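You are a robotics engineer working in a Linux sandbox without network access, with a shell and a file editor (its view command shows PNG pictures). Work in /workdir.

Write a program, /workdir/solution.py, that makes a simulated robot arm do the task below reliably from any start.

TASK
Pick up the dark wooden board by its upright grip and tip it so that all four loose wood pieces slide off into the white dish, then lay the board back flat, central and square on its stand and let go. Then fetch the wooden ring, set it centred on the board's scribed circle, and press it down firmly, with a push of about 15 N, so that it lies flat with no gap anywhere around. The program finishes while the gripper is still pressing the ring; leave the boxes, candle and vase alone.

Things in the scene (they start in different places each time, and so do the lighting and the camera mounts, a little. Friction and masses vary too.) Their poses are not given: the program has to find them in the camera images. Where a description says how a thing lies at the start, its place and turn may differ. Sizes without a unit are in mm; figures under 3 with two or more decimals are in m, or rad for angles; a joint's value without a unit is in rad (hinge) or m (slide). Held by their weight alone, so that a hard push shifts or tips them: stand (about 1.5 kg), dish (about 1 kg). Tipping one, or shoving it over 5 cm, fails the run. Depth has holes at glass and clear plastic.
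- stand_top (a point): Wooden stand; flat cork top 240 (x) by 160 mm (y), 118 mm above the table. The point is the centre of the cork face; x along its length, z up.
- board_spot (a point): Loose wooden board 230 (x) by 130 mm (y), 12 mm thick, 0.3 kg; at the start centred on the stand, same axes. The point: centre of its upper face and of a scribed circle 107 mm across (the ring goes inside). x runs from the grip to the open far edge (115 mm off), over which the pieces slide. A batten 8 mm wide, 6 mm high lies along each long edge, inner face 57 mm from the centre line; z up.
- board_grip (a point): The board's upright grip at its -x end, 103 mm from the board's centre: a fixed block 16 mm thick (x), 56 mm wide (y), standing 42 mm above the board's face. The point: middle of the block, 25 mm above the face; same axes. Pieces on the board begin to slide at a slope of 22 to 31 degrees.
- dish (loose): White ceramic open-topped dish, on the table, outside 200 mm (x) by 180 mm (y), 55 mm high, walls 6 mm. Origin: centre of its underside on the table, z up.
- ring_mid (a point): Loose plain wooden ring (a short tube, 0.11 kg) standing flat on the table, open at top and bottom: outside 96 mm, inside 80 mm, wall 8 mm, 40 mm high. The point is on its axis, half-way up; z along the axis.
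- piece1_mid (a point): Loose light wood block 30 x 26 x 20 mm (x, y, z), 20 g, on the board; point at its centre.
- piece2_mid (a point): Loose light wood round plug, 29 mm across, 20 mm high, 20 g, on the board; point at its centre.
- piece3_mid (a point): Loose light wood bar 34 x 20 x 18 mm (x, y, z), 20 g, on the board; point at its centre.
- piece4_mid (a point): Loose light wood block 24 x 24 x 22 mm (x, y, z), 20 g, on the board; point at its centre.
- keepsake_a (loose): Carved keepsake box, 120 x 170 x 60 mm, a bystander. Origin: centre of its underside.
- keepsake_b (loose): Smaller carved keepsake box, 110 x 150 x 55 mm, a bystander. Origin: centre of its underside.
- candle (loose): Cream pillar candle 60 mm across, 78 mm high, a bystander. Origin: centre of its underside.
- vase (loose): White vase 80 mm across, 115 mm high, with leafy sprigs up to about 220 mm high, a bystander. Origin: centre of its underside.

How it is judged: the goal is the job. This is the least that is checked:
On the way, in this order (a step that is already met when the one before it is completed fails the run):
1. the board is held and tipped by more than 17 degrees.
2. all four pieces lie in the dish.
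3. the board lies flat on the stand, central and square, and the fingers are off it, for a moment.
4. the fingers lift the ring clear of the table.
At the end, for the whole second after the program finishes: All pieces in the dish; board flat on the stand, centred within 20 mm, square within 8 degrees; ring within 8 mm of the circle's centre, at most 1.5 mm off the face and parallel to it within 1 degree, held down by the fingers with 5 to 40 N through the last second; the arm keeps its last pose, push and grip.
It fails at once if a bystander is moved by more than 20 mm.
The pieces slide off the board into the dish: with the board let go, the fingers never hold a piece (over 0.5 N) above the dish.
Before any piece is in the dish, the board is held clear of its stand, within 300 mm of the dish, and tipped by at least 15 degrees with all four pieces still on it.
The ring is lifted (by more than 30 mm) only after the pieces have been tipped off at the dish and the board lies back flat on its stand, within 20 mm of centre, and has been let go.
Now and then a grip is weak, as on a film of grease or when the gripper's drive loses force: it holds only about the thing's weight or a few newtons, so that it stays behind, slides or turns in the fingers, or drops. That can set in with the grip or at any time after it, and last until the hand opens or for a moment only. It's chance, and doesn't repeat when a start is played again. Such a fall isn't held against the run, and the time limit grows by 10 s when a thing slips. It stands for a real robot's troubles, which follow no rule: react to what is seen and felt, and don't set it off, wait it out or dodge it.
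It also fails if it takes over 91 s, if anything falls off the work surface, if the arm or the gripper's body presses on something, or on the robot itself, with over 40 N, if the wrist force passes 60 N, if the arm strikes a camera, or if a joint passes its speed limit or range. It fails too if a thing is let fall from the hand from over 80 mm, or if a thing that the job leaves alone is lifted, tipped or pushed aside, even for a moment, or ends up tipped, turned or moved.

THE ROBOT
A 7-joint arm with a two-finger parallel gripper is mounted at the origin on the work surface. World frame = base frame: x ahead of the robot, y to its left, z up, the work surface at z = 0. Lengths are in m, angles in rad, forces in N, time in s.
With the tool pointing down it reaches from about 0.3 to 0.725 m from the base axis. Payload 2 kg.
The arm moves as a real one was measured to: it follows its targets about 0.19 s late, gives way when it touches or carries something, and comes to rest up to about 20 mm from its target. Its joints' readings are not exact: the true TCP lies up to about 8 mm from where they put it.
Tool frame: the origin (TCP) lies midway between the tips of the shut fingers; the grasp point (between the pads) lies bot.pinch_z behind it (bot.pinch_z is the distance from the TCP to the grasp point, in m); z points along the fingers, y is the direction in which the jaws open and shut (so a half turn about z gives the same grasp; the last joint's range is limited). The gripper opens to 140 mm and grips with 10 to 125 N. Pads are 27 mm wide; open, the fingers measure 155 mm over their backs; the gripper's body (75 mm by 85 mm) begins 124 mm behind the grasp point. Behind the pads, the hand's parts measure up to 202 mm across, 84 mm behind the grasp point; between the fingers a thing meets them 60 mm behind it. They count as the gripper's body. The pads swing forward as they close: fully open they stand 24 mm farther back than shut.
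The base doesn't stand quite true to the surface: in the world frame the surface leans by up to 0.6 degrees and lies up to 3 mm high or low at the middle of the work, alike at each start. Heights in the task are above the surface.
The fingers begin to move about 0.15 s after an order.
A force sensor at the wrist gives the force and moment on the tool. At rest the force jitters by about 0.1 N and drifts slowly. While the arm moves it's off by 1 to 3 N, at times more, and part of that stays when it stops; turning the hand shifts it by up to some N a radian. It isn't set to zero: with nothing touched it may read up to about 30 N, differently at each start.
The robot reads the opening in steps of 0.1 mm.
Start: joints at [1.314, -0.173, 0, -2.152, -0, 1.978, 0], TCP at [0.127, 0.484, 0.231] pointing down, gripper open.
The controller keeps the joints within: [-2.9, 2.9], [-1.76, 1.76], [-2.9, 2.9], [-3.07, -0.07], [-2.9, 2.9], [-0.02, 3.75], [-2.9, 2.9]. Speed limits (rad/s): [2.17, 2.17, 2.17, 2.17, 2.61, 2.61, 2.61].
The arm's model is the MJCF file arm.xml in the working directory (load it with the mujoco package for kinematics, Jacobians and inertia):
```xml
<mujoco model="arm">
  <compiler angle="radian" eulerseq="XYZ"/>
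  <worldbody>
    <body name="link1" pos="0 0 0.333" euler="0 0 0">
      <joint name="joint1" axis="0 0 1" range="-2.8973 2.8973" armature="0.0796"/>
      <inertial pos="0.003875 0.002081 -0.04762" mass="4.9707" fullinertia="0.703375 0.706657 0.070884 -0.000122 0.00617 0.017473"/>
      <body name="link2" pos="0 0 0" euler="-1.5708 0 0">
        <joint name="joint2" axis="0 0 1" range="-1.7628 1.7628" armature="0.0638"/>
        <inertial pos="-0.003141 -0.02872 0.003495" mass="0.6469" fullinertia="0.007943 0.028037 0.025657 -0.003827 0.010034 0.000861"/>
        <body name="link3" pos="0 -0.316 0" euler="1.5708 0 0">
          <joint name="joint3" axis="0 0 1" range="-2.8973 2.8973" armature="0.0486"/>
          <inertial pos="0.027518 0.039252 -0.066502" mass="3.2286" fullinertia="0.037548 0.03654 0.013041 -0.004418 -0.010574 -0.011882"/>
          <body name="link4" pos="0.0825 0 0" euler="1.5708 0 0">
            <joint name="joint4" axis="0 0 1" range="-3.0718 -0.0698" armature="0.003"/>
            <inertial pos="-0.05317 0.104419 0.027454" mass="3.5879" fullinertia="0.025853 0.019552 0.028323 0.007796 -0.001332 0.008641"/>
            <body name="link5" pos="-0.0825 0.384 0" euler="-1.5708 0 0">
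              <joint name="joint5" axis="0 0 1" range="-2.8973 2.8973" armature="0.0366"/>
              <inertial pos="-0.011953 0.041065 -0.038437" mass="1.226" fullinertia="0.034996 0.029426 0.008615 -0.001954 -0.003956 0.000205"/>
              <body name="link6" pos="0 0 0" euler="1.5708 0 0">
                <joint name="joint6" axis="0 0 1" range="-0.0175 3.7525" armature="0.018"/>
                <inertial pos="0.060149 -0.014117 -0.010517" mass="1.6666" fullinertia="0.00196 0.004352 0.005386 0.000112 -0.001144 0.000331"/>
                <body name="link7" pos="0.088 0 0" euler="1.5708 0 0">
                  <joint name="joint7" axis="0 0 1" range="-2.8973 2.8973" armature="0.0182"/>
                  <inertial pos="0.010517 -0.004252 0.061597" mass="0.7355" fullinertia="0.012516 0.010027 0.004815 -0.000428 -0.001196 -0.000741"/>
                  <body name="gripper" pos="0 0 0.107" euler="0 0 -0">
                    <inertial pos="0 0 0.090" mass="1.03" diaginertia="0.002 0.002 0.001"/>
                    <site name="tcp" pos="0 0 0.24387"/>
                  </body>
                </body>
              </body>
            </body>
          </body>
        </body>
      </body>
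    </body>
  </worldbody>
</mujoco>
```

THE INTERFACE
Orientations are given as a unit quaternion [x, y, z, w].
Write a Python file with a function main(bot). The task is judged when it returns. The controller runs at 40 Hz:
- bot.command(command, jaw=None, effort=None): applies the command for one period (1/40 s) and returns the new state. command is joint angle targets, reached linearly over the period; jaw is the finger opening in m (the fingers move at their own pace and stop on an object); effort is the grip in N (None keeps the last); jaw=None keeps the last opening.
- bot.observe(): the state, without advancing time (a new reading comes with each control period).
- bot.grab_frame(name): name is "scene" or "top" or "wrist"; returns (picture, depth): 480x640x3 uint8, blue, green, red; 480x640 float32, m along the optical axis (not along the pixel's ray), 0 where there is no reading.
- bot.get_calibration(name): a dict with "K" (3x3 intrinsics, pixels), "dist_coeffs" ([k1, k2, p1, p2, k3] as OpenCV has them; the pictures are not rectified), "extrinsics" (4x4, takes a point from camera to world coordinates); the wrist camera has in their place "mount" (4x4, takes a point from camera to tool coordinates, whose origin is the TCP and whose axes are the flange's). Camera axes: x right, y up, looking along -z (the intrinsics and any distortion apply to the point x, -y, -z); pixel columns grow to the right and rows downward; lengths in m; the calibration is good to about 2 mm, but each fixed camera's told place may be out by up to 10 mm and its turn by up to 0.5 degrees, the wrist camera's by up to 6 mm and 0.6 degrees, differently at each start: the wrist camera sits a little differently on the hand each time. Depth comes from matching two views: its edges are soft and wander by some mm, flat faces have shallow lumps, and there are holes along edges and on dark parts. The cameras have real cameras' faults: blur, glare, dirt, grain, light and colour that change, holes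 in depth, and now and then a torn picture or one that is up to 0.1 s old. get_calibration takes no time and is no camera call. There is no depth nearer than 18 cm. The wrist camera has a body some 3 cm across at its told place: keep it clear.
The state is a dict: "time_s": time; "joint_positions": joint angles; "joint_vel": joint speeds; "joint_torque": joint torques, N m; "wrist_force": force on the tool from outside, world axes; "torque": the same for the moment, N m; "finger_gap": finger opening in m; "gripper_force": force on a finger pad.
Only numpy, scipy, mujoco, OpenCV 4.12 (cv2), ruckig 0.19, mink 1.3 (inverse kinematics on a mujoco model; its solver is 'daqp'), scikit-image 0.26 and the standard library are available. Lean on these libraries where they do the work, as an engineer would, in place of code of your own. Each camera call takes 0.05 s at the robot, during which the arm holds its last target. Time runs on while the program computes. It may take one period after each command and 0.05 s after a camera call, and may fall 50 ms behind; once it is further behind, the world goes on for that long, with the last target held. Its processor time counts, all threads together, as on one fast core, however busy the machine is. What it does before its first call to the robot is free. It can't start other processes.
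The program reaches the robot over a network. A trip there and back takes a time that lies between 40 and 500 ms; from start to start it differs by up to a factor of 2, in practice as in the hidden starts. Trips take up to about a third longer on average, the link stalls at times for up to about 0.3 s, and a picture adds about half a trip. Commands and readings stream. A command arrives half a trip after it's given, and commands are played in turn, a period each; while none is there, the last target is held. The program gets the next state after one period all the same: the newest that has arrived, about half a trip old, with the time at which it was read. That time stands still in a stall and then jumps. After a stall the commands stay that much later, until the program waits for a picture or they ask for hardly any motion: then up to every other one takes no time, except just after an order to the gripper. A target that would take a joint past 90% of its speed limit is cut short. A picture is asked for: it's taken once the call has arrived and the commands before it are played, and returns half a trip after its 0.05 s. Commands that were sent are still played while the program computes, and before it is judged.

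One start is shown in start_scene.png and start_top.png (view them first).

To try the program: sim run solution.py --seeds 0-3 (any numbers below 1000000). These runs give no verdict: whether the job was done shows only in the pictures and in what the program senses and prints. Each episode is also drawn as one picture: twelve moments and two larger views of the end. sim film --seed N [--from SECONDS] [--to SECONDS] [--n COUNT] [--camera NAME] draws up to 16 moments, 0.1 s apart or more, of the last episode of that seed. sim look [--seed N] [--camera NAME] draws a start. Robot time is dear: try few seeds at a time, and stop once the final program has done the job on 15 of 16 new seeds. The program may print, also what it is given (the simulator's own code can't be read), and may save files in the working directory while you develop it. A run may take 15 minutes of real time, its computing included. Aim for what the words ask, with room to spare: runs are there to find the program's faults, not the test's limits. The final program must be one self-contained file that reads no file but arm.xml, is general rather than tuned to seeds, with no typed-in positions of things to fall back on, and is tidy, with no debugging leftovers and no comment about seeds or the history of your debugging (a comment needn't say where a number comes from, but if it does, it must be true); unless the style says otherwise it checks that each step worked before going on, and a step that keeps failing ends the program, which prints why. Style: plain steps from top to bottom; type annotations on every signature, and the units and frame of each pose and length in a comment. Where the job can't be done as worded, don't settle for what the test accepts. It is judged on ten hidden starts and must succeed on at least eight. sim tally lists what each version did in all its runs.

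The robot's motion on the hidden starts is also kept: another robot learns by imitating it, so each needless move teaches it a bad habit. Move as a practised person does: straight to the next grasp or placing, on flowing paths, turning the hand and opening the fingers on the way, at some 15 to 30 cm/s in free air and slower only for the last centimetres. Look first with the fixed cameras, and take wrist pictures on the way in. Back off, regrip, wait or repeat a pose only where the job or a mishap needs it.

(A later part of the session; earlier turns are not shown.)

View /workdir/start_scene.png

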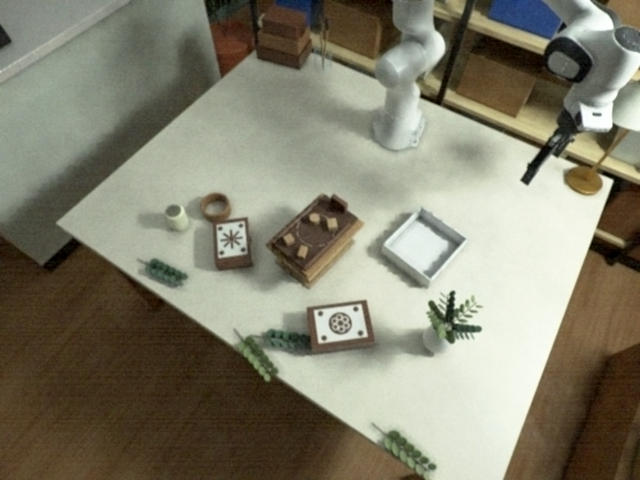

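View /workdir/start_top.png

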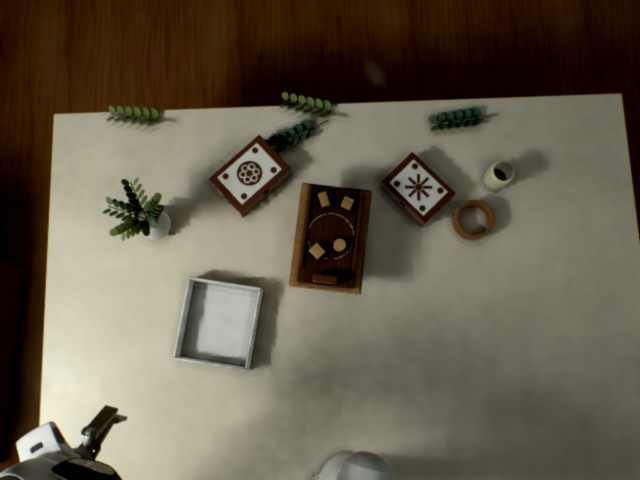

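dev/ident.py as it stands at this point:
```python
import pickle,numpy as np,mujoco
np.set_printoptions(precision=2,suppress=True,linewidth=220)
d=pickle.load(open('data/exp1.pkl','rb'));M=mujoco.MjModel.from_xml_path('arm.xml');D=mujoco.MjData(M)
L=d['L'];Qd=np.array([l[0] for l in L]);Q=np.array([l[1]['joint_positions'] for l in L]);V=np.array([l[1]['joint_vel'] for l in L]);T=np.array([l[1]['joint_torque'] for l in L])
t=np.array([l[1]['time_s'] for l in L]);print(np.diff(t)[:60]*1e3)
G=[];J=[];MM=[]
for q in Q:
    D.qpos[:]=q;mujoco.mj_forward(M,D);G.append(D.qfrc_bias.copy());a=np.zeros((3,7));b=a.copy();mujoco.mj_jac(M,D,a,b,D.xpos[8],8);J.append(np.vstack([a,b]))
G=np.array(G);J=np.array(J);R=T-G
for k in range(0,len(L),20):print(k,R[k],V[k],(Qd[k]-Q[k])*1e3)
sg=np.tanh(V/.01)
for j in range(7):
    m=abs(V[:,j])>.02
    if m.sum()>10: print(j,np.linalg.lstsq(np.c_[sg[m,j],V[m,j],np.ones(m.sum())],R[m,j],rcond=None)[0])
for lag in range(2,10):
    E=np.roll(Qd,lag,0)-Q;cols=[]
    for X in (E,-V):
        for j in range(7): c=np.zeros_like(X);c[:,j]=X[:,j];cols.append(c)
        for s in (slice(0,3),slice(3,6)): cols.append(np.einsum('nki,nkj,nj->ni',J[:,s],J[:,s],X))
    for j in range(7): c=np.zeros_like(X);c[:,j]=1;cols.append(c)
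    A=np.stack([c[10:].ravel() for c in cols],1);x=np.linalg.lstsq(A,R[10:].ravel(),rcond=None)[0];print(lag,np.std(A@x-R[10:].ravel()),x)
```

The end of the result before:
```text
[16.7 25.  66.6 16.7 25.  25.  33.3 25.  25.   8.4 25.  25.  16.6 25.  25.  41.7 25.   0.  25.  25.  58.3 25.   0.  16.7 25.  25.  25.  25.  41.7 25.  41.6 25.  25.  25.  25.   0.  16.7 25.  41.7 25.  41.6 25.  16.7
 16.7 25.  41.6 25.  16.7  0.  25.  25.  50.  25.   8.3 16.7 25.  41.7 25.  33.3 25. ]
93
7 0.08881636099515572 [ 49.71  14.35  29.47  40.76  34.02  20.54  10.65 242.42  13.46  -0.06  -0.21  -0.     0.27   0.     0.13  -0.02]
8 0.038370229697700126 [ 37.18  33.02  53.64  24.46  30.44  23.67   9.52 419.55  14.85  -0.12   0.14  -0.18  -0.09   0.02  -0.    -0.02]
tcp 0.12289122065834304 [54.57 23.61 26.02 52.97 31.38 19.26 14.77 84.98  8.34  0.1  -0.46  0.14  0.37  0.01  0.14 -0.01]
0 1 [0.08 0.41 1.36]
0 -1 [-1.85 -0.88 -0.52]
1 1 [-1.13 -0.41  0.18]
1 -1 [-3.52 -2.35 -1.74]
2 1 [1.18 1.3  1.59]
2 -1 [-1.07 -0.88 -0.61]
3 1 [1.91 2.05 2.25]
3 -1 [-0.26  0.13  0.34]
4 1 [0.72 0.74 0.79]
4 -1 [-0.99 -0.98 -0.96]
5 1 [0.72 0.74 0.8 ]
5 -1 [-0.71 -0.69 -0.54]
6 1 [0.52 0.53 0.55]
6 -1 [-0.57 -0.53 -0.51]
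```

```bash
cd /workdir; cat > solution.py <<'E'
"""Tip the pieces off the board into the dish, lay the board back, press the ring on it.

Lengths are in m, angles in rad, forces in N, times in s. A pose is a 4x4 matrix that takes
points from a thing's own frame to the world (robot base) frame, unless its comment names
another frame. Own frames:
  tool   origin at the TCP, z along the fingers, y the way the jaws open
  board  origin at the centre of the scribed circle, x from the grip to the open edge, z up
  ring   origin at the centre of its underside, z up its axis
  dish   origin at the centre of its underside, x along its length, z up
"""
from collections import deque
from dataclasses import dataclass
from typing import Any, Callable

import cv2
import mink
import mujoco
import numpy as np
import ruckig
from scipy.interpolate import BSpline
from scipy.optimize import least_squares
from scipy.spatial.transform import Rotation
from scipy.special import expit

Array = np.ndarray

# The things (m, each in its own frame).
STAND_HALF = (0.120, 0.080)
STAND_HEIGHT = 0.118
BOARD_HALF = (0.115, 0.065)
BOARD_THICKNESS = 0.012
BATTEN_Y, BATTEN_HALF_WIDTH, BATTEN_HEIGHT = 0.061, 0.004, 0.006
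GRIP_X, GRIP_HALF, GRIP_HEIGHT = -0.103, (0.008, 0.028), 0.042
DISH_HALF, DISH_HEIGHT = (0.100, 0.090), 0.055
RING_RADIUS, RING_WALL, RING_HEIGHT = 0.048, 0.008, 0.040
BOARD_WEIGHT, PIECES_WEIGHT, RING_WEIGHT = 2.9, 0.8, 1.1  # N

# The arm, fitted to logs of its motion: a spring at each joint and one at the flange pull it
# towards its target, against dry friction and a steady torque error.
PERIOD = 0.025  # s
JOINT_STIFFNESS = np.diag([40.0, 30.0, 50.0, 25.0, 35.0, 25.0, 10.0])  # N m/rad
FLANGE_STIFFNESS = np.diag([400.0] * 3 + [15.0] * 3)  # N/m, N m/rad
JOINT_FRICTION = np.array([0.65, 0.7, 0.6, 0.9, 0.6, 0.65, 0.5])  # N m
JOINT_BIAS = np.array([-0.2, -1.1, 0.1, 1.0, 0.0, 0.0, 0.0])  # N m

# How the job is done.
FREE_SPEED, CARRY_SPEED, NEAR_SPEED = 0.30, 0.22, 0.10  # m/s
BOARD_JAW, RING_JAW = 0.040, 0.128  # m, openings on the way in
BOARD_EFFORT, RING_EFFORT = 100.0, 60.0  # N
BOARD_TCP_HEIGHT, RING_TCP_HEIGHT = 0.010, 0.008  # m, TCP above the board's face, ring's base
POUR_TILTS = np.radians([38.0, 46.0, 54.0])  # the steeper ones only if a piece stays on
PUSH = 15.0  # N
TRIES = 4

# The height map: cell size, and its corner and size in the world's x and y (m, cells).
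CELL = 0.005
MAP_CORNER = np.array([0.15, -0.65])
MAP_SHAPE = (140, 260)

MODEL = mujoco.MjModel.from_xml_path("arm.xml")


class Failure(Exception):
    """A step cannot be done; the text says why."""


# ------------------------------------------------------------------------------ geometry

def pose_of(position: Any = (0.0, 0.0, 0.0), turn: Any = (0.0, 0.0, 0.0)) -> Array:
    """Pose from a position (m) and a rotation vector (rad), both in the parent frame."""
    pose = np.eye(4)
    pose[:3, :3] = Rotation.from_rotvec(turn).as_matrix()
    pose[:3, 3] = position
    return pose


def upright(position: Any, yaw: float) -> Array:
    """Pose at a position (m, parent frame) with z up and x turned by yaw (rad)."""
    return pose_of(position, (0.0, 0.0, yaw))


def downward(position: Any, yaw: float) -> Array:
    """Pose at a position (m, parent frame) with z down and x turned by yaw (rad)."""
    return upright(position, yaw) @ pose_of(turn=(np.pi, 0.0, 0.0))


def raised(pose: Array, height: float) -> Array:
    """The pose moved by height (m) along the world's z."""
    return pose_of((0.0, 0.0, height)) @ pose


def yaw_of(pose: Array) -> float:
    """Heading of the pose's x axis about the parent's z (rad)."""
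    return float(np.arctan2(pose[1, 0], pose[0, 0]))


def lean_of(pose: Array) -> float:
    """Angle between the pose's z axis and the parent's (rad)."""
    return float(np.arccos(np.clip(pose[2, 2], -1.0, 1.0)))


def turn_between(start: Array, end: Array) -> Array:
    """Rotation vector (rad, parent frame) that takes one pose's axes to the other's."""
    return Rotation.from_matrix(end[:3, :3] @ start[:3, :3].T).as_rotvec()


def relative(frame: Array, pose: Array) -> Array:
    """The pose expressed in the given frame; both come in the same parent frame."""
    return np.linalg.inv(frame) @ pose


def local(frame: Array, points: Array) -> Array:
    """Points (m, parent frame) expressed in the given frame."""
    return (points - frame[:3, 3]) @ frame[:3, :3]


def outside_box(x: Array, y: Array, half: tuple[float, float]) -> Array:
    """How far (m) points lie outside a centred rectangle; negative inside."""
    return np.maximum(np.abs(x) - half[0], np.abs(y) - half[1])


# ------------------------------------------------------------------------------ motion

class Arm:
    """Follows tool paths, making up for the arm's friction, sag and load."""

    def __init__(self, bot: Any) -> None:
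        self.bot = bot
        self.state = bot.observe()
        self.wanted = mink.Configuration(MODEL, self.state["joint_positions"])
        self.measured = mink.Configuration(MODEL)
        self.reach_task = mink.FrameTask("tcp", "site", 1.0, 0.3, lm_damping=1e-3)
        self.elbow_task = mink.PostureTask(MODEL, [1e-3, 1e-3, 2e-2, 1e-3, 1e-3, 1e-3, 1e-3])
        self.limits = [mink.ConfigurationLimit(MODEL, min_distance_from_limits=0.06)]
        self.target = self.pose()  # where the tool is meant to be
        self.trail = deque([self.wanted.q] * 2, maxlen=26)  # recent wanted joints (rad)
        self.drag = np.zeros(7)  # -1 to 1: the way each joint last moved
        self.trim = JOINT_BIAS.copy()  # N m
        self.trimming = True  # off while the tool rests on something
        self.wrench = np.zeros(6)  # N, N m: what the tool exerts at the TCP, world axes
        self.jaw: float | None = None  # m
        self.effort: float | None = None  # N

    def pose(self) -> Array:
        """Tool pose by the joints' readings."""
        self.measured.update(self.state["joint_positions"])
        return self.measured.get_transform_frame_to_world("tcp", "site").as_matrix()

    def gap(self) -> float:
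        """Finger opening (m)."""
        return float(self.state["finger_gap"])

    def jacobian(self, point: Array) -> Array:
        """6x7 Jacobian, world axes, of a point (m, world) that moves with the tool."""
        jacobian = np.zeros((6, 7))
        mujoco.mj_jac(MODEL, self.wanted.data, jacobian[:3], jacobian[3:], point,
                      MODEL.body("gripper").id)
        return jacobian

    def speed(self) -> float:
        """Measured speed of the TCP (m/s)."""
        return float(np.linalg.norm(self.jacobian(self.target[:3, 3])[:3] @ self.state["joint_vel"]))

    def stray(self) -> Array:
        """Joint error (rad) to the nearest point of the recent path, so lag does not count."""
        trail = np.array(self.trail)
        errors, steps = trail[:-1] - self.state["joint_positions"], np.diff(trail, axis=0)
        share = -(errors * steps).sum(1) / ((steps ** 2).sum(1) + 1e-12)
        errors += np.clip(share, 0.0, 1.0)[:, None] * steps
        return errors[np.argmin((errors ** 2).sum(1))]

    def step(self, target: Array) -> None:
        """Spend one period steering the tool to a pose."""
        self.target = target
        before = self.wanted.q
        self.reach_task.set_target(mink.SE3.from_matrix(target))
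        self.elbow_task.set_target(before * [1, 1, 0, 1, 1, 1, 1])
        for _ in range(2):
            change = mink.solve_ik(self.wanted, [self.reach_task, self.elbow_task], 1.0, "daqp",
                                   1e-6, limits=self.limits)
            self.wanted.integrate_inplace(change, 1.0)
        joints = self.wanted.q
        self.trail.append(joints)

        flange = self.jacobian(self.wanted.data.body("gripper").xpos)
        stiffness = JOINT_STIFFNESS + flange.T @ FLANGE_STIFFNESS @ flange
        self.drag = np.clip(self.drag + (joints - before) / 0.002, -1.0, 1.0)
        if self.trimming:
            rate = 2.0 / (1.0 + (self.speed() / 0.06) ** 2)  # 1/s
            self.trim += rate * PERIOD * stiffness @ np.clip(self.stray(), -0.02, 0.02)
            self.trim = np.clip(self.trim, JOINT_BIAS - 2.0, JOINT_BIAS + 2.0)
        torque = (JOINT_FRICTION * self.drag + self.trim
                  + self.jacobian(target[:3, 3]).T @ self.wrench)
        lead = (joints - before) * 0.08 / PERIOD  # rad, takes back part of the arm's lag
        self.state = self.bot.command(joints + lead + np.linalg.solve(stiffness, torque),
                                      self.jaw, self.effort)

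    def move(self, poses: list[Array], speed: float, stop: Callable[[], bool] = lambda: False,
             lever: float = 0.2) -> bool:
        """Flow past tool poses, rounding the corners, to rest at the last one.

        speed is in m/s, a turn counting as travel at the end of lever (m). If stop() turns
        true the arm brakes on its path and the result is False.
        """
        start = self.target
        corners = np.array([[*p[:3, 3], *turn_between(start, p)] for p in [start, *poses]])
        degree = min(2, len(poses))
        knots = np.pad(np.linspace(0.0, 1.0, len(corners) - degree + 1), degree, "edge")
        curve = BSpline(knots, corners, degree)
        shares = np.linspace(0.0, 1.0, 400)
        steps = np.diff(curve(shares), axis=0) * [1, 1, 1, lever, lever, lever]
        lengths = np.r_[0.0, np.cumsum(np.linalg.norm(steps, axis=1))]

        timer, order, sample = ruckig.Ruckig(1, PERIOD), ruckig.InputParameter(1), ruckig.OutputParameter(1)
        order.current_position, order.target_position = [0.0], [lengths[-1]]
        order.max_velocity, order.max_acceleration, order.max_jerk = [speed], [0.5], [2.0]
        stopped, result = False, ruckig.Result.Working
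        while result == ruckig.Result.Working:
            result = timer.update(order, sample)
            sample.pass_to_input(order)
            point = curve(np.interp(sample.new_position[0], lengths, shares))
            self.step(pose_of(point[:3], point[3:]) @ pose_of(-start[:3, :3].T @ np.zeros(3))
                      @ np.block([[start[:3, :3], np.zeros((3, 1))], [np.zeros(3), 1.0]]))
            if not stopped and stop():
                stopped = True
                order.control_interface = ruckig.ControlInterface.Velocity
                order.max_acceleration, order.max_jerk = [1.5], [15.0]
        return not stopped

    def hold(self, seconds: float, until: Callable[[], bool] = lambda: False) -> bool:
        """Keep the target for at most some seconds; True if until() came true."""
        for _ in range(round(seconds / PERIOD)):
            if until():
                return True
            self.step(self.target)
        return False

    def arrive(self, tolerance: float) -> bool:
        """Let the lagging arm come within tolerance (m) of its target and slow down."""
        return self.hold(1.0, lambda: self.speed() < 0.02 and np.linalg.norm(
            self.pose()[:3, 3] - self.target[:3, 3]) < tolerance)

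    def carry(self, weight: float, centre: Array) -> None:
        """Bear a weight (N) whose centre is at a point (m, world)."""
        force = np.array([0.0, 0.0, weight])
        self.wrench = np.r_[force, np.cross(centre - self.target[:3, 3], force)]

    def holds(self, width: float) -> bool:
        """Whether the fingers are closed on something of this width (m)."""
        return abs(self.gap() - width) < 0.004 and self.state["gripper_force"] > 2.0

    def grip(self, width: float, effort: float) -> bool:
        """Close with an effort (N); True if the fingers stop at the width (m) expected."""
        self.jaw, self.effort, self.trimming = 0.0, effort, False
        self.hold(1.5, lambda: self.gap() < width + 0.004 and self.state["gripper_force"] > 0.6 * effort)
        return self.holds(width)

    def release(self, opening: float) -> None:
        """Open the fingers to an opening (m)."""
        self.jaw, self.wrench = opening, np.zeros(6)
        if not self.hold(2.0, lambda: self.gap() > opening - 0.008):
            raise Failure("the fingers do not open")


# ------------------------------------------------------------------------------ seeing

class Camera:
    """Turns one camera's depth pictures into points."""

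    def __init__(self, bot: Any, name: str) -> None:
        self.bot, self.name = bot, name
        calibration = bot.get_calibration(name)
        # The camera's pose: in the tool frame for the wrist camera, else in the world.
        self.pose = np.array(calibration["mount" if name == "wrist" else "extrinsics"])
        self.stride = 2 if name == "wrist" else 1
        self.K, self.distortion = calibration["K"], calibration["dist_coeffs"]
        rows, columns = np.mgrid[0:480:self.stride, 0:640:self.stride]
        pixels = np.stack([columns, rows], -1).reshape(-1, 1, 2).astype(np.float32)
        flat = cv2.undistortPoints(pixels, self.K, self.distortion)[:, 0]
        self.rays = np.c_[flat[:, 0], -flat[:, 1], -np.ones(len(flat))]

    def points(self) -> Array:
        """Take a picture: Nx3 points (m), in the frame that self.pose is given in."""
        depth = self.bot.grab_frame(self.name)[1][::self.stride, ::self.stride].ravel()
        seen = depth > 0
        return (self.rays[seen] * depth[seen, None]) @ self.pose[:3, :3].T + self.pose[:3, 3]


def fit_plane(points: Array, band: float) -> Array:
    """(a, b, c) of the plane z = a x + b y + c (m) through the points within band (m) of it."""
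    design = np.c_[points[:, :2], np.ones(len(points))]
    plane = np.array([0.0, 0.0, np.median(points[:, 2])])
    for width in (3 * band, band, band):
        near = np.abs(points[:, 2] - design @ plane) < width
        plane = np.linalg.lstsq(design[near], points[near, 2], rcond=None)[0]
    return plane


def height_map(camera: Camera) -> Array:
    """Height (m) above the table of each map cell in a fixed camera's view; NaN if unseen."""
    points = camera.points()
    cells = np.floor((points[:, :2] - MAP_CORNER) / CELL).astype(int)
    keep = ((cells >= 0) & (cells < MAP_SHAPE)).all(1) & (np.abs(points[:, 2] - 0.1) < 0.15)
    points, cells = points[keep], cells[keep]
    table = fit_plane(points[::20], 0.008)
    heights = np.full(MAP_SHAPE, np.nan, np.float32)
    np.fmax.at(heights, tuple(cells.T), points[:, 2] - points[:, :2] @ table[:2] - table[2])
    return heights


def map_points(heights: Array, above: float) -> Array:
    """Nx3 points (m, world) of the map cells that are higher than above (m)."""
    cells = np.argwhere(heights > above)
    return np.c_[MAP_CORNER + (cells + 0.5) * CELL, heights[tuple(cells.T)]]


def match_outline(evidence: Array, masks: Callable[[Array, Array], tuple[Array, Array]],
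                  yaws: Array, reach: float) -> tuple[float, Array]:
    """Score (at most 1) and pose on the table of a shape's best match in a map of 0 to 1.

    masks(x, y) tells where, in the shape's frame (m), the map should be 1 and where 0;
    reach (m) is the shape's radius.
    """
    x, y = np.mgrid[-round(reach / CELL):round(reach / CELL) + 1,
                    -round(reach / CELL):round(reach / CELL) + 1] * CELL
    best = (-1.0, np.eye(4))
    for yaw in yaws:
        high, low = masks(x * np.cos(yaw) + y * np.sin(yaw), y * np.cos(yaw) - x * np.sin(yaw))
        scores = cv2.filter2D(evidence.astype(np.float32), -1, high / high.sum() - low / low.sum(),
                              borderType=cv2.BORDER_CONSTANT)
        cell = np.array(np.unravel_index(scores.argmax(), scores.shape))
        if scores.max() > best[0]:
            best = (float(scores.max()), upright([*MAP_CORNER + (cell + 0.5) * CELL, 0.0], yaw))
    return best


def spot_board(heights: Array) -> tuple[float, Array]:
    """Score and rough pose of the board on its stand."""
    def masks(x: Array, y: Array) -> tuple[Array, Array]:
        outside = outside_box(x, y, STAND_HALF)
        return outside < 0, np.abs(outside - 0.012) < 0.012

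    score, stand = match_outline(np.abs(heights - 0.14) < 0.04, masks,
                                 np.radians(np.arange(-90, 90, 7.5)), 0.17)
    board = raised(stand, STAND_HEIGHT + BOARD_THICKNESS)
    x, y, z = local(board, map_points(heights, STAND_HEIGHT)).T
    near_end, far_end = (np.sum((outside_box(x - end, y, (0.02, 0.03)) < 0) & (z > 0.028))
                         for end in (GRIP_X, -GRIP_X))
    return score, board @ upright((0, 0, 0), np.pi if far_end > near_end + 5 else 0.0)


def spot_dish(heights: Array) -> tuple[float, Array]:
    """Score and rough pose of the dish."""
    def masks(x: Array, y: Array) -> tuple[Array, Array]:
        outside = outside_box(x, y, DISH_HALF)
        return np.abs(outside + 0.003) < 0.006, outside < -0.02

    return match_outline(np.nan_to_num(np.clip((heights - 0.012) / 0.015, 0, 1)), masks,
                         np.radians(np.arange(-90, 90, 6.0)), 0.14)


def spot_ring(heights: Array) -> tuple[float, Array]:
    """Score and rough pose of the ring on the table."""
    def masks(x: Array, y: Array) -> tuple[Array, Array]:
        outside = np.hypot(x, y) - RING_RADIUS
        return np.abs(outside + RING_WALL / 2) < 0.005, (outside < -0.018) | (np.abs(outside - 0.016) < 0.006)

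    return match_outline(np.nan_to_num(np.clip((heights - 0.010) / 0.015, 0, 1)), masks,
                         np.zeros(1), 0.075)


def board_relief(x: Array, y: Array, blur: float) -> Array:
    """Height (m) of the board's top at x, y (m, board frame), its edges blurred by blur (m)."""
    slab = expit(-outside_box(x, y, BOARD_HALF) / blur)
    battens = expit(-outside_box(x - 0.015, np.abs(y) - BATTEN_Y, (0.100, BATTEN_HALF_WIDTH)) / blur)
    grip = expit(-outside_box(x - GRIP_X, y, GRIP_HALF) / blur)
    return BOARD_THICKNESS * (slab - 1.0) + BATTEN_HEIGHT * battens + GRIP_HEIGHT * grip


def fit_board(points: Array, guess: Array) -> Array | None:
    """The board's pose from wrist points (m, world) near a guess; None if it is not there."""
    pose = guess
    seen = local(pose, points)
    face = seen[(outside_box(*seen.T[:2], BOARD_HALF) < -0.02) & (np.abs(seen[:, 2]) < 0.06)]
    if len(face) < 300:
        return None
    a, b, c = fit_plane(face, 0.003)
    pose = pose @ pose_of((0.0, 0.0, c), (np.arctan(b), -np.arctan(a), 0.0))
    for blur, margin, count in ((0.006, 0.04, 1200), (0.003, 0.02, 1500), (0.001, 0.01, 4000)):
        seen = local(pose, points)
        seen = seen[(outside_box(*seen.T[:2], BOARD_HALF) < margin)
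                    & (np.abs(seen[:, 2] - 0.01) < 0.04)]
        seen = seen[::len(seen) // count + 1]

        def misfit(shift: Array) -> Array:
            x, y, z = local(upright((*shift[:2], 0.0), shift[2]), seen).T
            return np.maximum(z, -BOARD_THICKNESS) - board_relief(x, y, blur)

        fit = least_squares(misfit, np.zeros(3), loss="cauchy", f_scale=blur + 0.001,
                            x_scale=[0.01, 0.01, 0.1], ftol=1e-4, max_nfev=15)
        pose = pose @ upright((*fit.x[:2], 0.0), fit.x[2])
    return pose if np.mean(np.abs(fit.fun) < 0.003) > 0.55 else None


def fit_rim(points: Array, guess: Array) -> Array | None:
    """The ring's pose from wrist points (m, world) on its rim; None if it is not there."""
    middle = RING_RADIUS - RING_WALL / 2
    pose = guess @ pose_of((0.0, 0.0, RING_HEIGHT))
    for across, depth in ((0.03, 0.018), (0.008, 0.008), (0.005, 0.003)):
        seen = local(pose, points)
        seen = seen[(np.abs(np.hypot(*seen.T[:2]) - middle) < across) & (np.abs(seen[:, 2]) < depth)]
        if len(seen) < 100:
            return None

        def misfit(shift: Array) -> Array:
            x, y, z = local(pose_of(shift[:3], (*shift[3:], 0.0)), seen).T
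            return np.r_[0.4 * (np.hypot(x, y) - middle), z]

        fit = least_squares(misfit, np.zeros(5), loss="cauchy", f_scale=depth / 3,
                            x_scale=[0.01] * 3 + [0.2] * 2, ftol=1e-4, max_nfev=15)
        pose = pose @ pose_of(fit.x[:3], (*fit.x[3:], 0.0))
    sectors = np.unique(np.floor(np.arctan2(seen[:, 1], seen[:, 0]) / np.radians(15)))
    return pose @ pose_of((0.0, 0.0, -RING_HEIGHT)) if len(sectors) >= 12 else None
E
cat > dev/t1.py <<'E'
import sys;sys.path.insert(0,'.')
from solution import *
import pickle,glob,time
np.set_printoptions(precision=1,suppress=True,linewidth=200)
class B:
    def __init__(s,d):s.d=d
    def get_calibration(s,n):return s.d[n+'_cal']
    def grab_frame(s,n):return s.d[n]
def show(p): return None if p is None else (p[:3,3]*1e3,np.degrees(p[:2,2]).round(2).tolist(),round(np.degrees(yaw_of(p)),1))
for f in sorted(glob.glob('data/s_*')):
    b=B(pickle.load(open(f,'rb')));t=time.process_time();c=Camera(b,'top');t1=time.process_time();H=height_map(c);t2=time.process_time()
    r=[s(H) for s in (spot_board,spot_dish,spot_ring)];print([(round(a,2),(p[:2,3]*1e3).round().tolist(),round(np.degrees(yaw_of(p)))) for a,p in r],np.diff([t,t1,t2,time.process_time()])*1e3)
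d=pickle.load(open('data/exp1.pkl','rb'));C=mink.Configuration(MODEL)
st,di,ri=d['r'];rng=np.random.default_rng(0)
for k in (1,2,4,5):
    f,s=d['F'][k];c=Camera(B({'wrist':f,'wrist_cal':d['cal']}),'wrist');C.update(s['joint_positions']);T=C.get_transform_frame_to_world('tcp','site').as_matrix()
    p=c.points();g=s['finger_gap']
    for sg in (1,-1):
        m=(abs(p[:,0])<.025)&(abs(sg*p[:,1]-g/2)<.02)&(p[:,2]<.008)&(p[:,2]>-.06);print('  pad',g,m.sum(),np.percentile(p[m]*1e3,[3,50,97],axis=0).T.tolist())
    P=p@T[:3,:3].T+T[:3,3]
    for j in range(4):
        o=rng.uniform(-.018,.018,2)*(j>0);t=time.process_time()
        r=fit_board(P,upright([*(st[1:3]+o),.13],st[3]+o[0]*5)) if k<5 else fit_rim(P,upright([*(ri[1:3]+o),0],0))
        print(k,show(r),round(time.process_time()-t,3))
    if k<5:
        im=f[0].copy();a=np.linspace(0,6.28,60);pts=np.r_[np.c_[.0535*np.cos(a),.0535*np.sin(a),0*a],[[x,y,0] for x in(-.115,.115) for y in (-.065,.065)],[[x,y,.042] for x in(-.111,-.095) for y in (-.028,.028)]]
        pc=local(T@c.pose,pts@r[:3,:3].T+r[:3,3])*[1,-1,-1];uv=cv2.projectPoints(pc,np.zeros(3),np.zeros(3),c.K,c.distortion)[0][:,0]
        im=cv2.resize(im,None,fx=2,fy=2)
        for u in uv:cv2.circle(im,tuple(np.round(u*2+.5).astype(int)),2,(255,0,0),-1)
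        cv2.imwrite(f'dev/o{k}.png',im)
E
OMP_NUM_THREADS=1 python dev/t1.py | sed -E 's/(\.[0-9]{2})[0-9]{4,}/\1/g'
```

View /workdir/dev/o1.png

```text
[(0.83, [532.0, 73.0], 15), (0.91, [478.0, -168.0], -6), (0.97, [582.0, 372.0], 0)] [ 36.1  33.6 108.4]
[(0.76, [578.0, 83.0], -15), (0.85, [438.0, -322.0], 12), (0.94, [432.0, 272.0], 0)] [ 30.8  34.4 104.9]
[(0.79, [582.0, -37.0], -7), (0.88, [522.0, 368.0], 12), (0.96, [442.0, -293.0], 0)] [ 29.5  32.4 103.9]
[(0.86, [558.0, 52.0], -15), (0.87, [397.0, -283.0], 12), (0.96, [372.0, 282.0], 0)] [ 25.   36.5 107.7]
[(0.8, [562.0, 83.0], 7), (0.92, [512.0, -278.0], 0), (0.92, [388.0, 233.0], 0)] [ 24.5  34.5 106.7]
[(0.81, [638.0, -42.0], -15), (0.91, [473.0, -262.0], 6), (0.92, [392.0, 252.0], 0)] [ 25.   34.2 104.3]
[(0.81, [598.0, 12.0], 7), (0.86, [408.0, -353.0], 0), (0.96, [538.0, 288.0], 0)] [ 24.6  32.3 105.7]
[(0.85, [538.0, -12.0], -7), (0.88, [458.0, 332.0], 12), (0.97, [568.0, -338.0], 0)] [ 24.8  34.8 109.5]
[(0.86, [518.0, -93.0], -15), (0.78, [372.0, 202.0], 12), (0.96, [422.0, -422.0], 0)] [ 25.3  32.9 105. ]
[(0.83, [568.0, 73.0], 0), (0.88, [468.0, 422.0], 12), (0.96, [507.0, -308.0], 0)] [ 24.6  35.9 108.2]
[(0.76, [568.0, 37.0], -15), (0.91, [362.0, 378.0], 0), (0.96, [442.0, -348.0], 0)] [ 24.1  34.1 105.6]
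[(0.89, [552.0, -52.0], 0), (0.9, [422.0, 388.0], 6), (0.92, [362.0, -378.0], 0)] [ 24.6  33.  130.9]
  pad 0.04 163 [[-10.31, -7.48, 16.41], [19.39, 20.90, 33.36], [-48.95, -30.39, 0.29]]
  pad 0.04 232 [[-10.58, -4.07, 14.18], [-35.56, -24.61, -24.07], [-50.54, -33.42, -8.14]]
1 (array([555.2,  50.8, 134.2]), [-0.58, 0.63], np.float64(-15.4)) 0.024
1 (array([555.2,  50.8, 134.2]), [-0.59, 0.78], np.float64(-15.5)) 0.022
1 (array([555.3,  50.8, 134.2]), [-0.6, 0.53], np.float64(-15.5)) 0.021
1 (array([555.3,  50.8, 134.2]), [-0.58, 0.62], np.float64(-15.4)) 0.02
  pad 0.04 165 [[-10.36, -7.94, 14.01], [19.23, 20.49, 30.28], [-49.36, -31.14, -5.06]]
  pad 0.04 229 [[-10.71, -3.84, 14.33], [-36.06, -24.75, -23.96], [-50.99, -32.69, -6.02]]
2 (array([554.4,  51.8, 134.2]), [-0.58, 0.63], np.float64(-15.4)) 0.024
2 (array([554.6,  51.8, 134.2]), [-0.58, 0.62], np.float64(-15.4)) 0.027
2 (array([554.7,  51.7, 134.2]), [-0.59, 0.6], np.float64(-15.4)) 0.024
2 (array([554.7,  51.8, 134.2]), [-0.59, 0.61], np.float64(-15.4)) 0.023
  pad 0.14 274 [[-9.85, 0.89, 16.88], [67.26, 67.81, 75.01], [-52.57, -39.66, -17.61]]
  pad 0.14 324 [[-10.48, 0.79, 17.60], [-80.18, -72.65, -72.01], [-52.47, -39.49, -21.90]]
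4 (array([554.3,  48.6, 133.2]), [-0.59, 0.68], np.float64(-15.6)) 0.021
4 (array([554. ,  48.5, 133.2]), [-0.58, 0.7], np.float64(-15.5)) 0.021
4 (array([554. ,  48.6, 133.2]), [-0.54, 0.79], np.float64(-15.6)) 0.022
4 (array([553.9,  48.7, 133.2]), [-0.63, 0.6], np.float64(-15.6)) 0.022
  pad 0.14 283 [[-9.89, 0.62, 17.01], [67.39, 67.98, 78.58], [-52.14, -39.98, -11.38]]
  pad 0.14 326 [[-10.43, 0.93, 17.26], [-81.56, -72.48, -71.80], [-52.41, -40.08, -18.57]]
5 (array([368.7, 275.2,   3.3]), [-0.87, 0.37], np.float64(0.0)) 0.013
5 (array([368.7, 275.2,   3.3]), [-0.87, 0.37], np.float64(0.0)) 0.012
5 (array([368.7, 275.2,   3.3]), [-0.87, 0.37], np.float64(0.0)) 0.013
5 (array([368.7, 275.2,   3.3]), [-0.87, 0.37], np.float64(0.0)) 0.012
```

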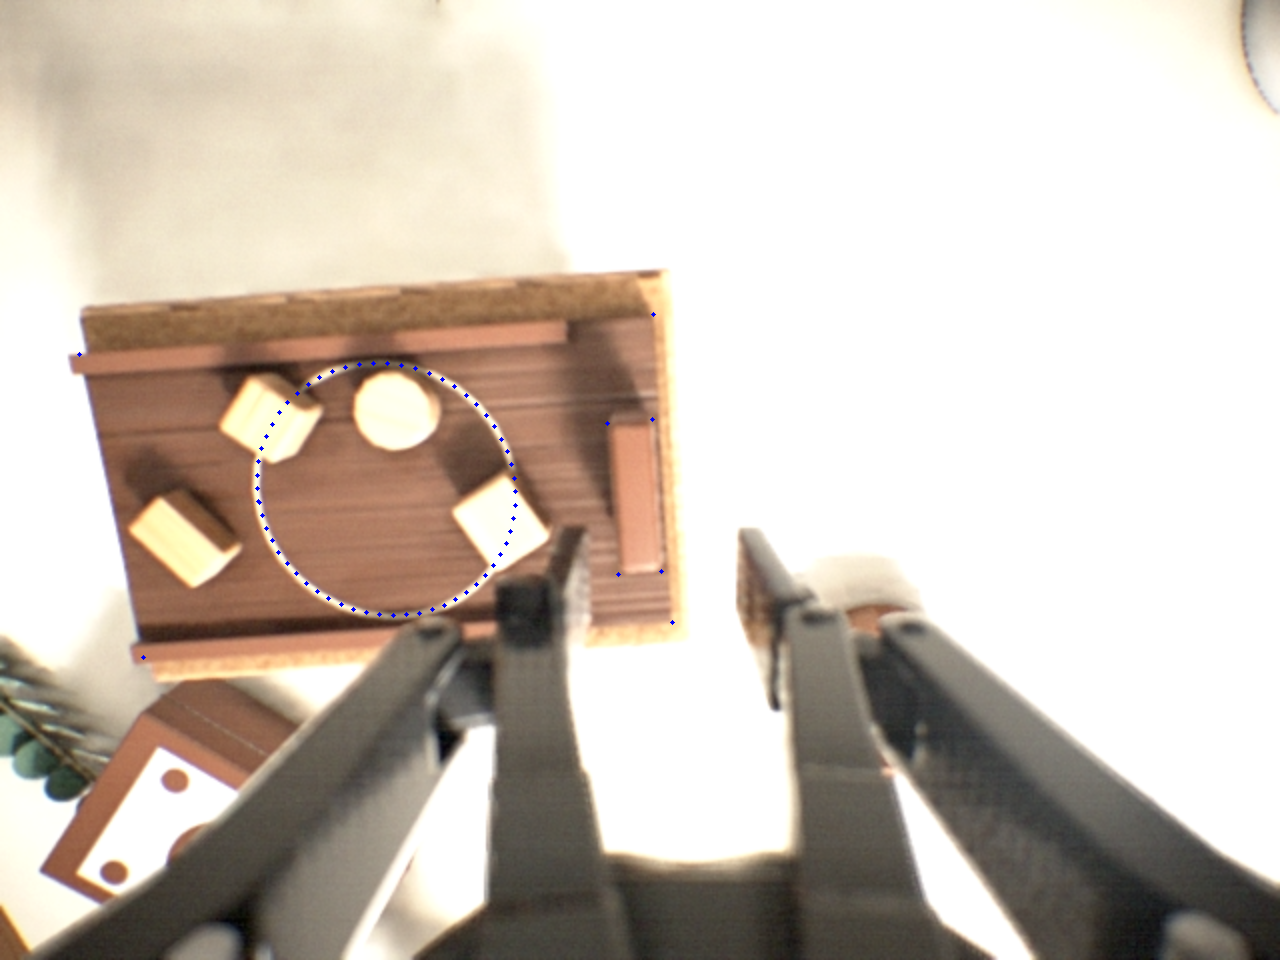

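```bash
cd /workdir; python - <<'E'
s=open('solution.py').read()
s=s.replace("""            self.step(pose_of(point[:3], point[3:]) @ pose_of(-start[:3, :3].T @ np.zeros(3))
                      @ np.block([[start[:3, :3], np.zeros((3, 1))], [np.zeros(3), 1.0]]))
""","""            target = pose_of(turn=point[3:]) @ start
            target[:3, 3] = point[:3]
            self.step(target)
""")
s=s.replace("x - 0.015, np.abs(y) - BATTEN_Y, (0.100,","x - 0.020, np.abs(y) - BATTEN_Y, (0.095,")
s=s.replace("[38.0, 46.0, 54.0]","[39.0, 46.0, 53.0]")
s+='''

def align_wrist_camera(wrist: Camera, points: Array, gap: float) -> Array:
    """Correct the camera's told place by where it sees the finger pads.

    points (m, tool frame) are from a picture with empty fingers at gap (m); they are
    returned corrected.
    """
    x, y, z = points.T
    pads = [points[(np.abs(x) < 0.025) & (np.abs(side * y - gap / 2) < 0.018) & (np.abs(z + 0.03) < 0.025)]
            for side in (1, -1)]
    if min(len(pad) for pad in pads) < 40:
        return points
    error = np.array([np.percentile(np.vstack(pads)[:, 0], 5) + PAD_HALF_WIDTH,
                      (np.percentile(pads[0][:, 1], 20) + np.percentile(pads[1][:, 1], 80)) / 2, 0.0])
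    wrist.pose[:3, 3] -= error
    return points - error


def look(arm: Arm, wrist: Camera, align: bool = False) -> tuple[Array, Array]:
    """Wrist picture as the arm slows: its points (m, world) less the fingers, and the tool pose."""
    arm.hold(0.8, lambda: arm.speed() < 0.025 and np.linalg.norm(
        arm.pose()[:3, 3] - arm.target[:3, 3]) < 0.012)
    points = wrist.points()
    arm.state = arm.bot.observe()
    if align:
        points = align_wrist_camera(wrist, points, arm.gap())
    x, y, z = points.T
    points = points[(np.abs(x) > PAD_HALF_WIDTH + 0.005) | (np.abs(y) < arm.gap() / 2 - 0.002) | (z > 0.004)]
    tool = arm.pose()
    return points @ tool[:3, :3].T + tool[:3, 3], tool


# ------------------------------------------------------------------------------ the steps

@dataclass
class Scene:
    """What is known of the table; all in the world frame."""
    home: Array  # the board's pose when central on its stand
    dish: Array
    ring: Array
    tall: Array  # Nx3 points (m) on the tops of things that could be in the way


class Slip(Exception):
    """A grip did not take or did not hold; the step can be tried again."""


def survey(top: Camera, side: Camera) -> Scene:
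    """Find the board, the dish and the ring with the fixed cameras."""
    for camera in (top, top, side, top):
        heights = height_map(camera)
        scores, poses = zip(spot_board(heights), spot_dish(heights), spot_ring(heights))
        if min(scores) > 0.6:
            return Scene(*poses, tall=map_points(heights, 0.048))
    raise Failure(f"cannot see all of board, dish and ring (match scores {np.round(scores, 2)})")


def board_grasp(board: Array) -> Array:
    """Tool pose that holds the board's grip by its broad faces."""
    return board @ downward((GRIP_X, 0.0, BOARD_TCP_HEIGHT), np.pi / 2)


def view_board(arm: Arm, wrist: Camera, guess: Array, align: bool = False) -> Array:
    """The board's pose as the wrist camera sees it from here, near a guessed pose."""
    for _ in range(3):
        board = fit_board(look(arm, wrist, align)[0], guess)
        if board is not None:
            return board
    raise Failure("the wrist camera cannot make out the board")


def reach_for_board(arm: Arm, wrist: Camera, scene: Scene) -> None:
    """Go over the board's grip, and correct the whole scene by the wrist camera's view of it."""
    arm.jaw = BOARD_JAW
    hover = raised(board_grasp(scene.home), 0.065)
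    arm.move([raised(hover, 0.035), hover], FREE_SPEED)
    home = view_board(arm, wrist, scene.home, align=True)
    shift = home[:3, 3] - scene.home[:3, 3]
    scene.home, scene.tall = home, scene.tall + shift
    scene.dish, scene.ring = pose_of(shift) @ scene.dish, pose_of(shift) @ scene.ring


def take_board(arm: Arm, board: Array, weight: float) -> Array:
    """Go down and grip the board of some weight (N). Returns its pose in the tool frame."""
    grasp = board_grasp(board)
    arm.move([grasp @ pose_of((0.0, 0.0, -0.045)), grasp], NEAR_SPEED)
    arm.arrive(0.003)
    if not arm.grip(2 * GRIP_HALF[0], BOARD_EFFORT):
        raise Slip("the fingers missed the board's grip")
    arm.carry(weight, board[:3, 3])
    return relative(grasp, board)


def pouring(scene: Scene, heading: float, tilt: float, height: float) -> Array:
    """Board pose with its open edge at a height (m) over the dish; heading and tilt in rad."""
    return (upright(scene.dish[:3, 3], heading) @ pose_of((-0.025, 0.0, height), (0.0, tilt, 0.0))
            @ pose_of((-BOARD_HALF[0], 0.0, 0.0)))


def choose_heading(scene: Scene) -> float:
    """Heading (rad, world) to pour along: little travel and turning, in reach, clear of things."""
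    def cost(heading: float) -> float:
        board = pouring(scene, heading, 0.0, 0.0)
        hand = board_grasp(board)[:2, 3]
        x, y, _ = local(board, scene.tall[scene.tall[:, 2] > 0.09]).T
        clearance = outside_box(x, y, BOARD_HALF).min()
        wrist_turn = heading + np.pi / 2 - np.arctan2(hand[1], hand[0])
        return (np.linalg.norm(hand - board_grasp(scene.home)[:2, 3])
                + 0.25 * abs(heading - yaw_of(scene.home))
                + 0.10 * abs(np.sin(2 * (heading - yaw_of(scene.dish))))
                + 20.0 * max(0.0, 0.05 - clearance)
                + 10.0 * max(0.0, 0.33 - np.linalg.norm(hand))
                + 3.0 * max(0.0, abs(wrist_turn) - 2.3))

    return float(min(np.radians(np.arange(-70, 71, 5)), key=cost))


def pieces_left(points: Array, board: Array) -> bool:
    """Whether wrist points (m, world) show a piece on the board at this pose."""
    x, y, z = local(board, points).T
    return np.sum((outside_box(x - 0.018, y, (0.093, 0.052)) < 0) & (np.abs(z - 0.024) < 0.012)) > 80


def pour(arm: Arm, wrist: Camera, scene: Scene, held: Array) -> Array:
    """Carry the board to the dish and tip it till it is empty.

    held is the board's pose in the tool frame; the same is returned, measured afresh.
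    """
    def lost() -> bool:
        return not arm.holds(2 * GRIP_HALF[0])

    heading = choose_heading(scene)
    board = arm.target @ held
    high = scene.home[2, 3] - scene.dish[2, 3] + BOARD_LIFT
    path = [raised(board, 0.6 * BOARD_LIFT), raised(board, BOARD_LIFT + 0.005),
            pouring(scene, heading, 0.0, high), pouring(scene, heading, np.radians(10), 0.11),
            pouring(scene, heading, np.radians(18), POUR_HEIGHT + 0.003)]
    arm.trimming = True
    for tilt in POUR_TILTS:
        path.append(pouring(scene, heading, tilt, POUR_HEIGHT))
        tools = [pose @ np.linalg.inv(held) for pose in path]
        if not arm.move(tools, CARRY_SPEED, lost, lever=0.35) or arm.hold(0.5, lost):
            raise Slip("the board slipped out of the fingers")
        points, tool = look(arm, wrist)
        board = fit_board(points, tool @ held)
        if board is not None:
            held = relative(tool, board)
            if not pieces_left(points, board):
                return held
        path = []
    raise Failure("the board is not seen to be empty even at its steepest")


def lay_board(arm: Arm, scene: Scene, held: Array) -> None:
    """Level the board (held: its pose in the tool frame), lay it on the stand and let go."""
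    board = arm.target @ held
    level = upright((*board[:2, 3], scene.home[2, 3] + BOARD_LIFT), yaw_of(board))
    path = [level, raised(scene.home, BOARD_LIFT + 0.005), raised(scene.home, 0.025), raised(scene.home, -0.002)]
    arm.trimming = True
    arm.carry(BOARD_WEIGHT, board[:3, 3])
    if not arm.move([pose @ np.linalg.inv(held) for pose in path], CARRY_SPEED,
                    lambda: not arm.holds(2 * GRIP_HALF[0])):
        raise Slip("the board slipped out of the fingers")
    arm.trimming, arm.wrench = False, np.zeros(6)
    arm.arrive(0.005)
    arm.release(BOARD_JAW)


def lies_home(board: Array, home: Array) -> bool:
    """Whether the board's pose is flat, central and square on the stand."""
    offset = relative(home, board)
    return bool(np.linalg.norm(offset[:2, 3]) < 0.010 and abs(offset[2, 3]) < 0.005
                and abs(yaw_of(offset)) < np.radians(4) and lean_of(offset) < np.radians(2))


def empty_board(arm: Arm, wrist: Camera, scene: Scene) -> Array:
    """Tip the pieces into the dish and lay the board back. Returns the board's pose."""
    board, loaded = scene.home, True
    for _ in range(TRIES):
        try:
            held = take_board(arm, board, BOARD_WEIGHT + PIECES_WEIGHT * loaded)
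            if loaded:
                held = pour(arm, wrist, scene, held)
                loaded = False
            lay_board(arm, scene, held)
            board = view_board(arm, wrist, scene.home)
            if lies_home(board, scene.home):
                return board
            print("the board is not central and square on its stand")
        except Slip as slip:
            print(slip)
            raise Failure("slip")
    raise Failure("the board could not be emptied and laid back")


def choose_ring_yaw(arm: Arm, scene: Scene) -> float:
    """Tool yaw (rad, world) at the ring: little turning, and the hand clear of things."""
    def cost(yaw: float) -> float:
        x, y, z = local(upright(scene.ring[:3, 3], yaw), scene.tall).T
        fingers = outside_box(x, y, (0.02, 0.080))
        hand = outside_box(x + 0.01, y, (0.05, 0.102))
        clearance = np.where(z > 0.07, hand, fingers)[np.hypot(x, y) > RING_RADIUS + 0.015].min()
        wrist_turn = yaw - np.arctan2(scene.ring[1, 3], scene.ring[0, 3])
        return (0.1 * abs(yaw - yaw_of(arm.target)) + 20.0 * max(0.0, 0.035 - clearance)
                + 3.0 * max(0.0, abs(wrist_turn) - 2.5))

    return float(min(yaw_of(arm.target) + np.radians(np.arange(-120, 121, 10)), key=cost))


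def ring_grasp(ring: Array, yaw: float) -> Array:
    """Tool pose that holds the ring across its outside, at a yaw (rad, world)."""
    return ring @ downward((0.0, 0.0, RING_TCP_HEIGHT), yaw - yaw_of(ring))


def take_ring(arm: Arm, wrist: Camera, scene: Scene) -> None:
    """Go to the ring, look at it on the way down, and grip it."""
    yaw = choose_ring_yaw(arm, scene)
    hover = raised(ring_grasp(scene.ring, yaw), 0.065)
    over = raised(hover, scene.home[2, 3] + 0.10 - hover[2, 3])
    start, arm.trimming = arm.target, True

    def open_when_clear() -> bool:
        if arm.pose()[2, 3] > scene.home[2, 3] + GRIP_HEIGHT:
            arm.jaw = RING_JAW
        return False

    arm.move([raised(start, 0.05), raised(start, over[2, 3] - start[2, 3]), over,
              raised(hover, 0.07), hover], FREE_SPEED, open_when_clear)
    for _ in range(3):
        ring = fit_rim(look(arm, wrist)[0], scene.ring)
        if ring is not None:
            break
    else:
        raise Failure("the wrist camera cannot make out the ring")
    scene.ring = ring
    grasp = ring_grasp(ring, yaw)
    arm.move([raised(grasp, 0.04), grasp], NEAR_SPEED)
    arm.arrive(0.003)
    if not arm.grip(2 * RING_RADIUS, RING_EFFORT):
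        raise Slip("the fingers missed the ring")


def bring_ring(arm: Arm, wrist: Camera, scene: Scene, board: Array) -> tuple[Array, Array]:
    """Carry the ring over the circle. Returns the board's pose and the tool pose that seats it."""
    start, arm.trimming = arm.target, True
    held = relative(start, scene.ring)
    arm.carry(RING_WEIGHT, scene.ring[:3, 3])
    hover = raised(ring_grasp(board, yaw_of(start)), 0.025)
    rise = hover[2, 3] + 0.045 - start[2, 3]
    if not arm.move([raised(start, 0.7 * rise), raised(start, rise), raised(hover, 0.045), hover],
                    FREE_SPEED, lambda: not arm.holds(2 * RING_RADIUS)):
        raise Slip("the ring slipped out of the fingers")
    for _ in range(3):
        points, tool = look(arm, wrist)
        ring = fit_rim(points, tool @ held)
        seen = fit_board(points[np.hypot(*local(tool @ held, points).T[:2]) > RING_RADIUS + 0.004], board)
        if ring is not None and seen is not None:
            seat = seen @ upright((0.0, 0.0, 0.0), yaw_of(relative(seen, ring)))
            print('DEV ring in hand', np.round(relative(tool @ held, ring)[:3, 2:] * [57.3, 1e3], 2).T.tolist(), 'board', np.round(relative(board, seen)[:3, 2:] * [57.3, 1e3], 2).T.tolist())
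            return seen, seat @ relative(ring, tool)
    raise Slip("the ring is not seen in the fingers over the board")


def press_ring(arm: Arm, wrist: Camera, board: Array, seat: Array) -> None:
    """Set the ring down (seat: the tool pose that does so), and push on it."""
    unloaded = arm.state["wrist_force"][2] + RING_WEIGHT  # N, the reading with nothing held
    arm.move([raised(seat, 0.012), seat], NEAR_SPEED)
    arm.arrive(0.002)
    arm.trimming, arm.wrench = False, np.zeros(6)
    extra = 0.0
    for tick in range(80):
        wanted = PUSH * min(1.0, tick / 24)
        push = arm.state["wrist_force"][2] - unloaded
        if tick > 36:
            extra = np.clip(extra + 1.5 * PERIOD * (PUSH - push), -8.0, 8.0)
        arm.wrench[2] = -(wanted + extra)
        arm.step(seat)
    points, tool = look(arm, wrist)
    ring = fit_rim(points, board)
    seen = fit_board(points[np.hypot(*local(board, points).T[:2]) > RING_RADIUS + 0.004], board)
    print('DEV push', push, 'tool', np.round(relative(seat, tool)[:3, 2:] * [57.3, 1e3], 2).T.tolist())
    if ring is not None and seen is not None:
        print('DEV ring on board', np.round(relative(seen, ring)[:3, 2:] * [57.3, 1e3], 2).T.tolist())


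def main(bot: Any) -> None:
    """Do the job; if a step cannot be done, print why and stop."""
    top, side, wrist = (Camera(bot, name) for name in ("top", "scene", "wrist"))
    arm = Arm(bot)
    try:
        scene = survey(top, side)
        reach_for_board(arm, wrist, scene)
        board = empty_board(arm, wrist, scene)
        take_ring(arm, wrist, scene)
        board, seat = bring_ring(arm, wrist, scene, board)
        press_ring(arm, wrist, board, seat)
    except (Failure, Slip) as failure:
        print(f"stopped: {failure}")
'''
s=s.replace("PUSH = 15.0","POUR_HEIGHT = 0.070  # m, the board's open edge above the table\nBOARD_LIFT = 0.040  # m, above its place on the stand\nPUSH = 15.0")
s=s.replace("PERIOD = 0.025  # s\n","PERIOD = 0.025  # s\nPAD_HALF_WIDTH = 0.0135  # m\n")
open('solution.py','w').write(s)
E
cat > dev/logger.py <<'E'

# ---- development logger
import pickle as _pk, sys as _sys, traceback as _tb
_main = main
_cur = {}
_init = Arm.__init__
def _i(self, bot):
    _init(self, bot); _cur['arm'] = self
Arm.__init__ = _i
def _phase():
    f = _sys._getframe(2); n = []
    while f and f.f_code.co_name != 'main':
        n.append(f.f_code.co_name); f = f.f_back
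    return '/'.join(x for x in n[::-1] if x not in ('step', 'empty_board', 'seat_ring'))
class _Log:
    def __init__(s, bot): s.b, s.L, s.F, s.pinch_z = bot, [], [], bot.pinch_z
    def observe(s): return s.b.observe()
    def get_calibration(s, n): return s.b.get_calibration(n)
    def command(s, q, jaw=None, effort=None):
        st = s.b.command(q, jaw, effort); a = _cur['arm']
        s.L.append(dict(st, cmd=q, ref=a.wanted.q, target=a.target, trim=a.trim.copy(), wrench=a.wrench.copy(), jaw=jaw, ph=_phase())); return st
    def grab_frame(s, n):
        f = s.b.grab_frame(n); s.F.append((n, f, s.b.observe(), _phase())); return f
def main(bot):
    b = _Log(bot); cal = {n: bot.get_calibration(n) for n in ('top', 'scene', 'wrist')}
    try: _main(b)
    except Exception: print(_tb.format_exc())
    k = int(abs(cal['top']['extrinsics'][0][3]) * 1e7) % 100000
    _pk.dump(dict(L=b.L, F=b.F, cal=cal), open(f'/workdir/data/r_{k}.pkl', 'wb')); print('log', k)
E
cat > dev/run.sh <<'E'
cd /workdir; cat solution.py dev/logger.py > dev/logged.py; sim run dev/logged.py --seeds $1
E
cat > dev/show.py <<'E'
import sys;sys.path.insert(0,'.')
from solution import *
import pickle
np.set_printoptions(precision=1,suppress=True,linewidth=250,floatmode='fixed')
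d=pickle.load(open(f'data/r_{sys.argv[1]}.pkl','rb'));C=mink.Configuration(MODEL)
a,b,n=(float(sys.argv[2]),float(sys.argv[3]),int(sys.argv[4])) if len(sys.argv)>2 else (0,99,8)
f0=d['L'][0]['wrist_force'];m0=d['L'][0]['torque']
for s in [s for s in d['L'] if a<=s['time_s']<=b][::n]:
    C.update(s['joint_positions']);T=C.get_transform_frame_to_world('tcp','site').as_matrix()
    print(f"{s['time_s']:.2f}",(T[:3,3]*1e3).round().astype(int),'e',(T[:3,3]-s['target'][:3,3])*1e3,np.degrees(turn_between(s['target'],T)),'F',s['wrist_force']-f0,'M',((s['torque']-m0)*100).round().astype(int),'%.1f %.0f'%(s['finger_gap']*1e3,s['gripper_force']),s['ph'])
ims=[]
for n,(im,z),s,ph in d['F']:
    im=im.copy();im[z==0]=im[z==0]//2+np.uint8([100,0,100]);cv2.putText(im,f"{s['time_s']:.1f} {ph}",(5,20),0,.55,(0,0,255),2);ims.append(im)
while len(ims)%3:ims.append(ims[0]*0)
cv2.imwrite('dev/d.png',np.vstack([np.hstack(ims[i:i+3]) for i in range(0,len(ims),3)]))
E
bash dev/run.sh 0
```

```text
seed 0: ran (27.72 s, 0.28 s of it while the program computed)
  peaks (forces smoothed over 0.04 s; joint_speed as a share of its limit): {'wrist_N': 19.96, 'joint_speed': 0.4}
  printed:
    DEV ring in hand [[0.11, -0.08, 57.3], [0.38, 1.87, -0.78]] board [[0.02, -0.01, 57.3], [0.23, -3.6, -1.2]]
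    DEV push 15.156660030227492 tool [[-0.18, -0.1, 57.3], [-0.77, -1.68, 0.83]]
    DEV ring on board [[-0.05, 0.36, 57.3], [-2.22, -1.42, -0.26]]
    log 41209
seed 0 drawn, picture: /workdir/pics/film_16_0.png
1 run
```

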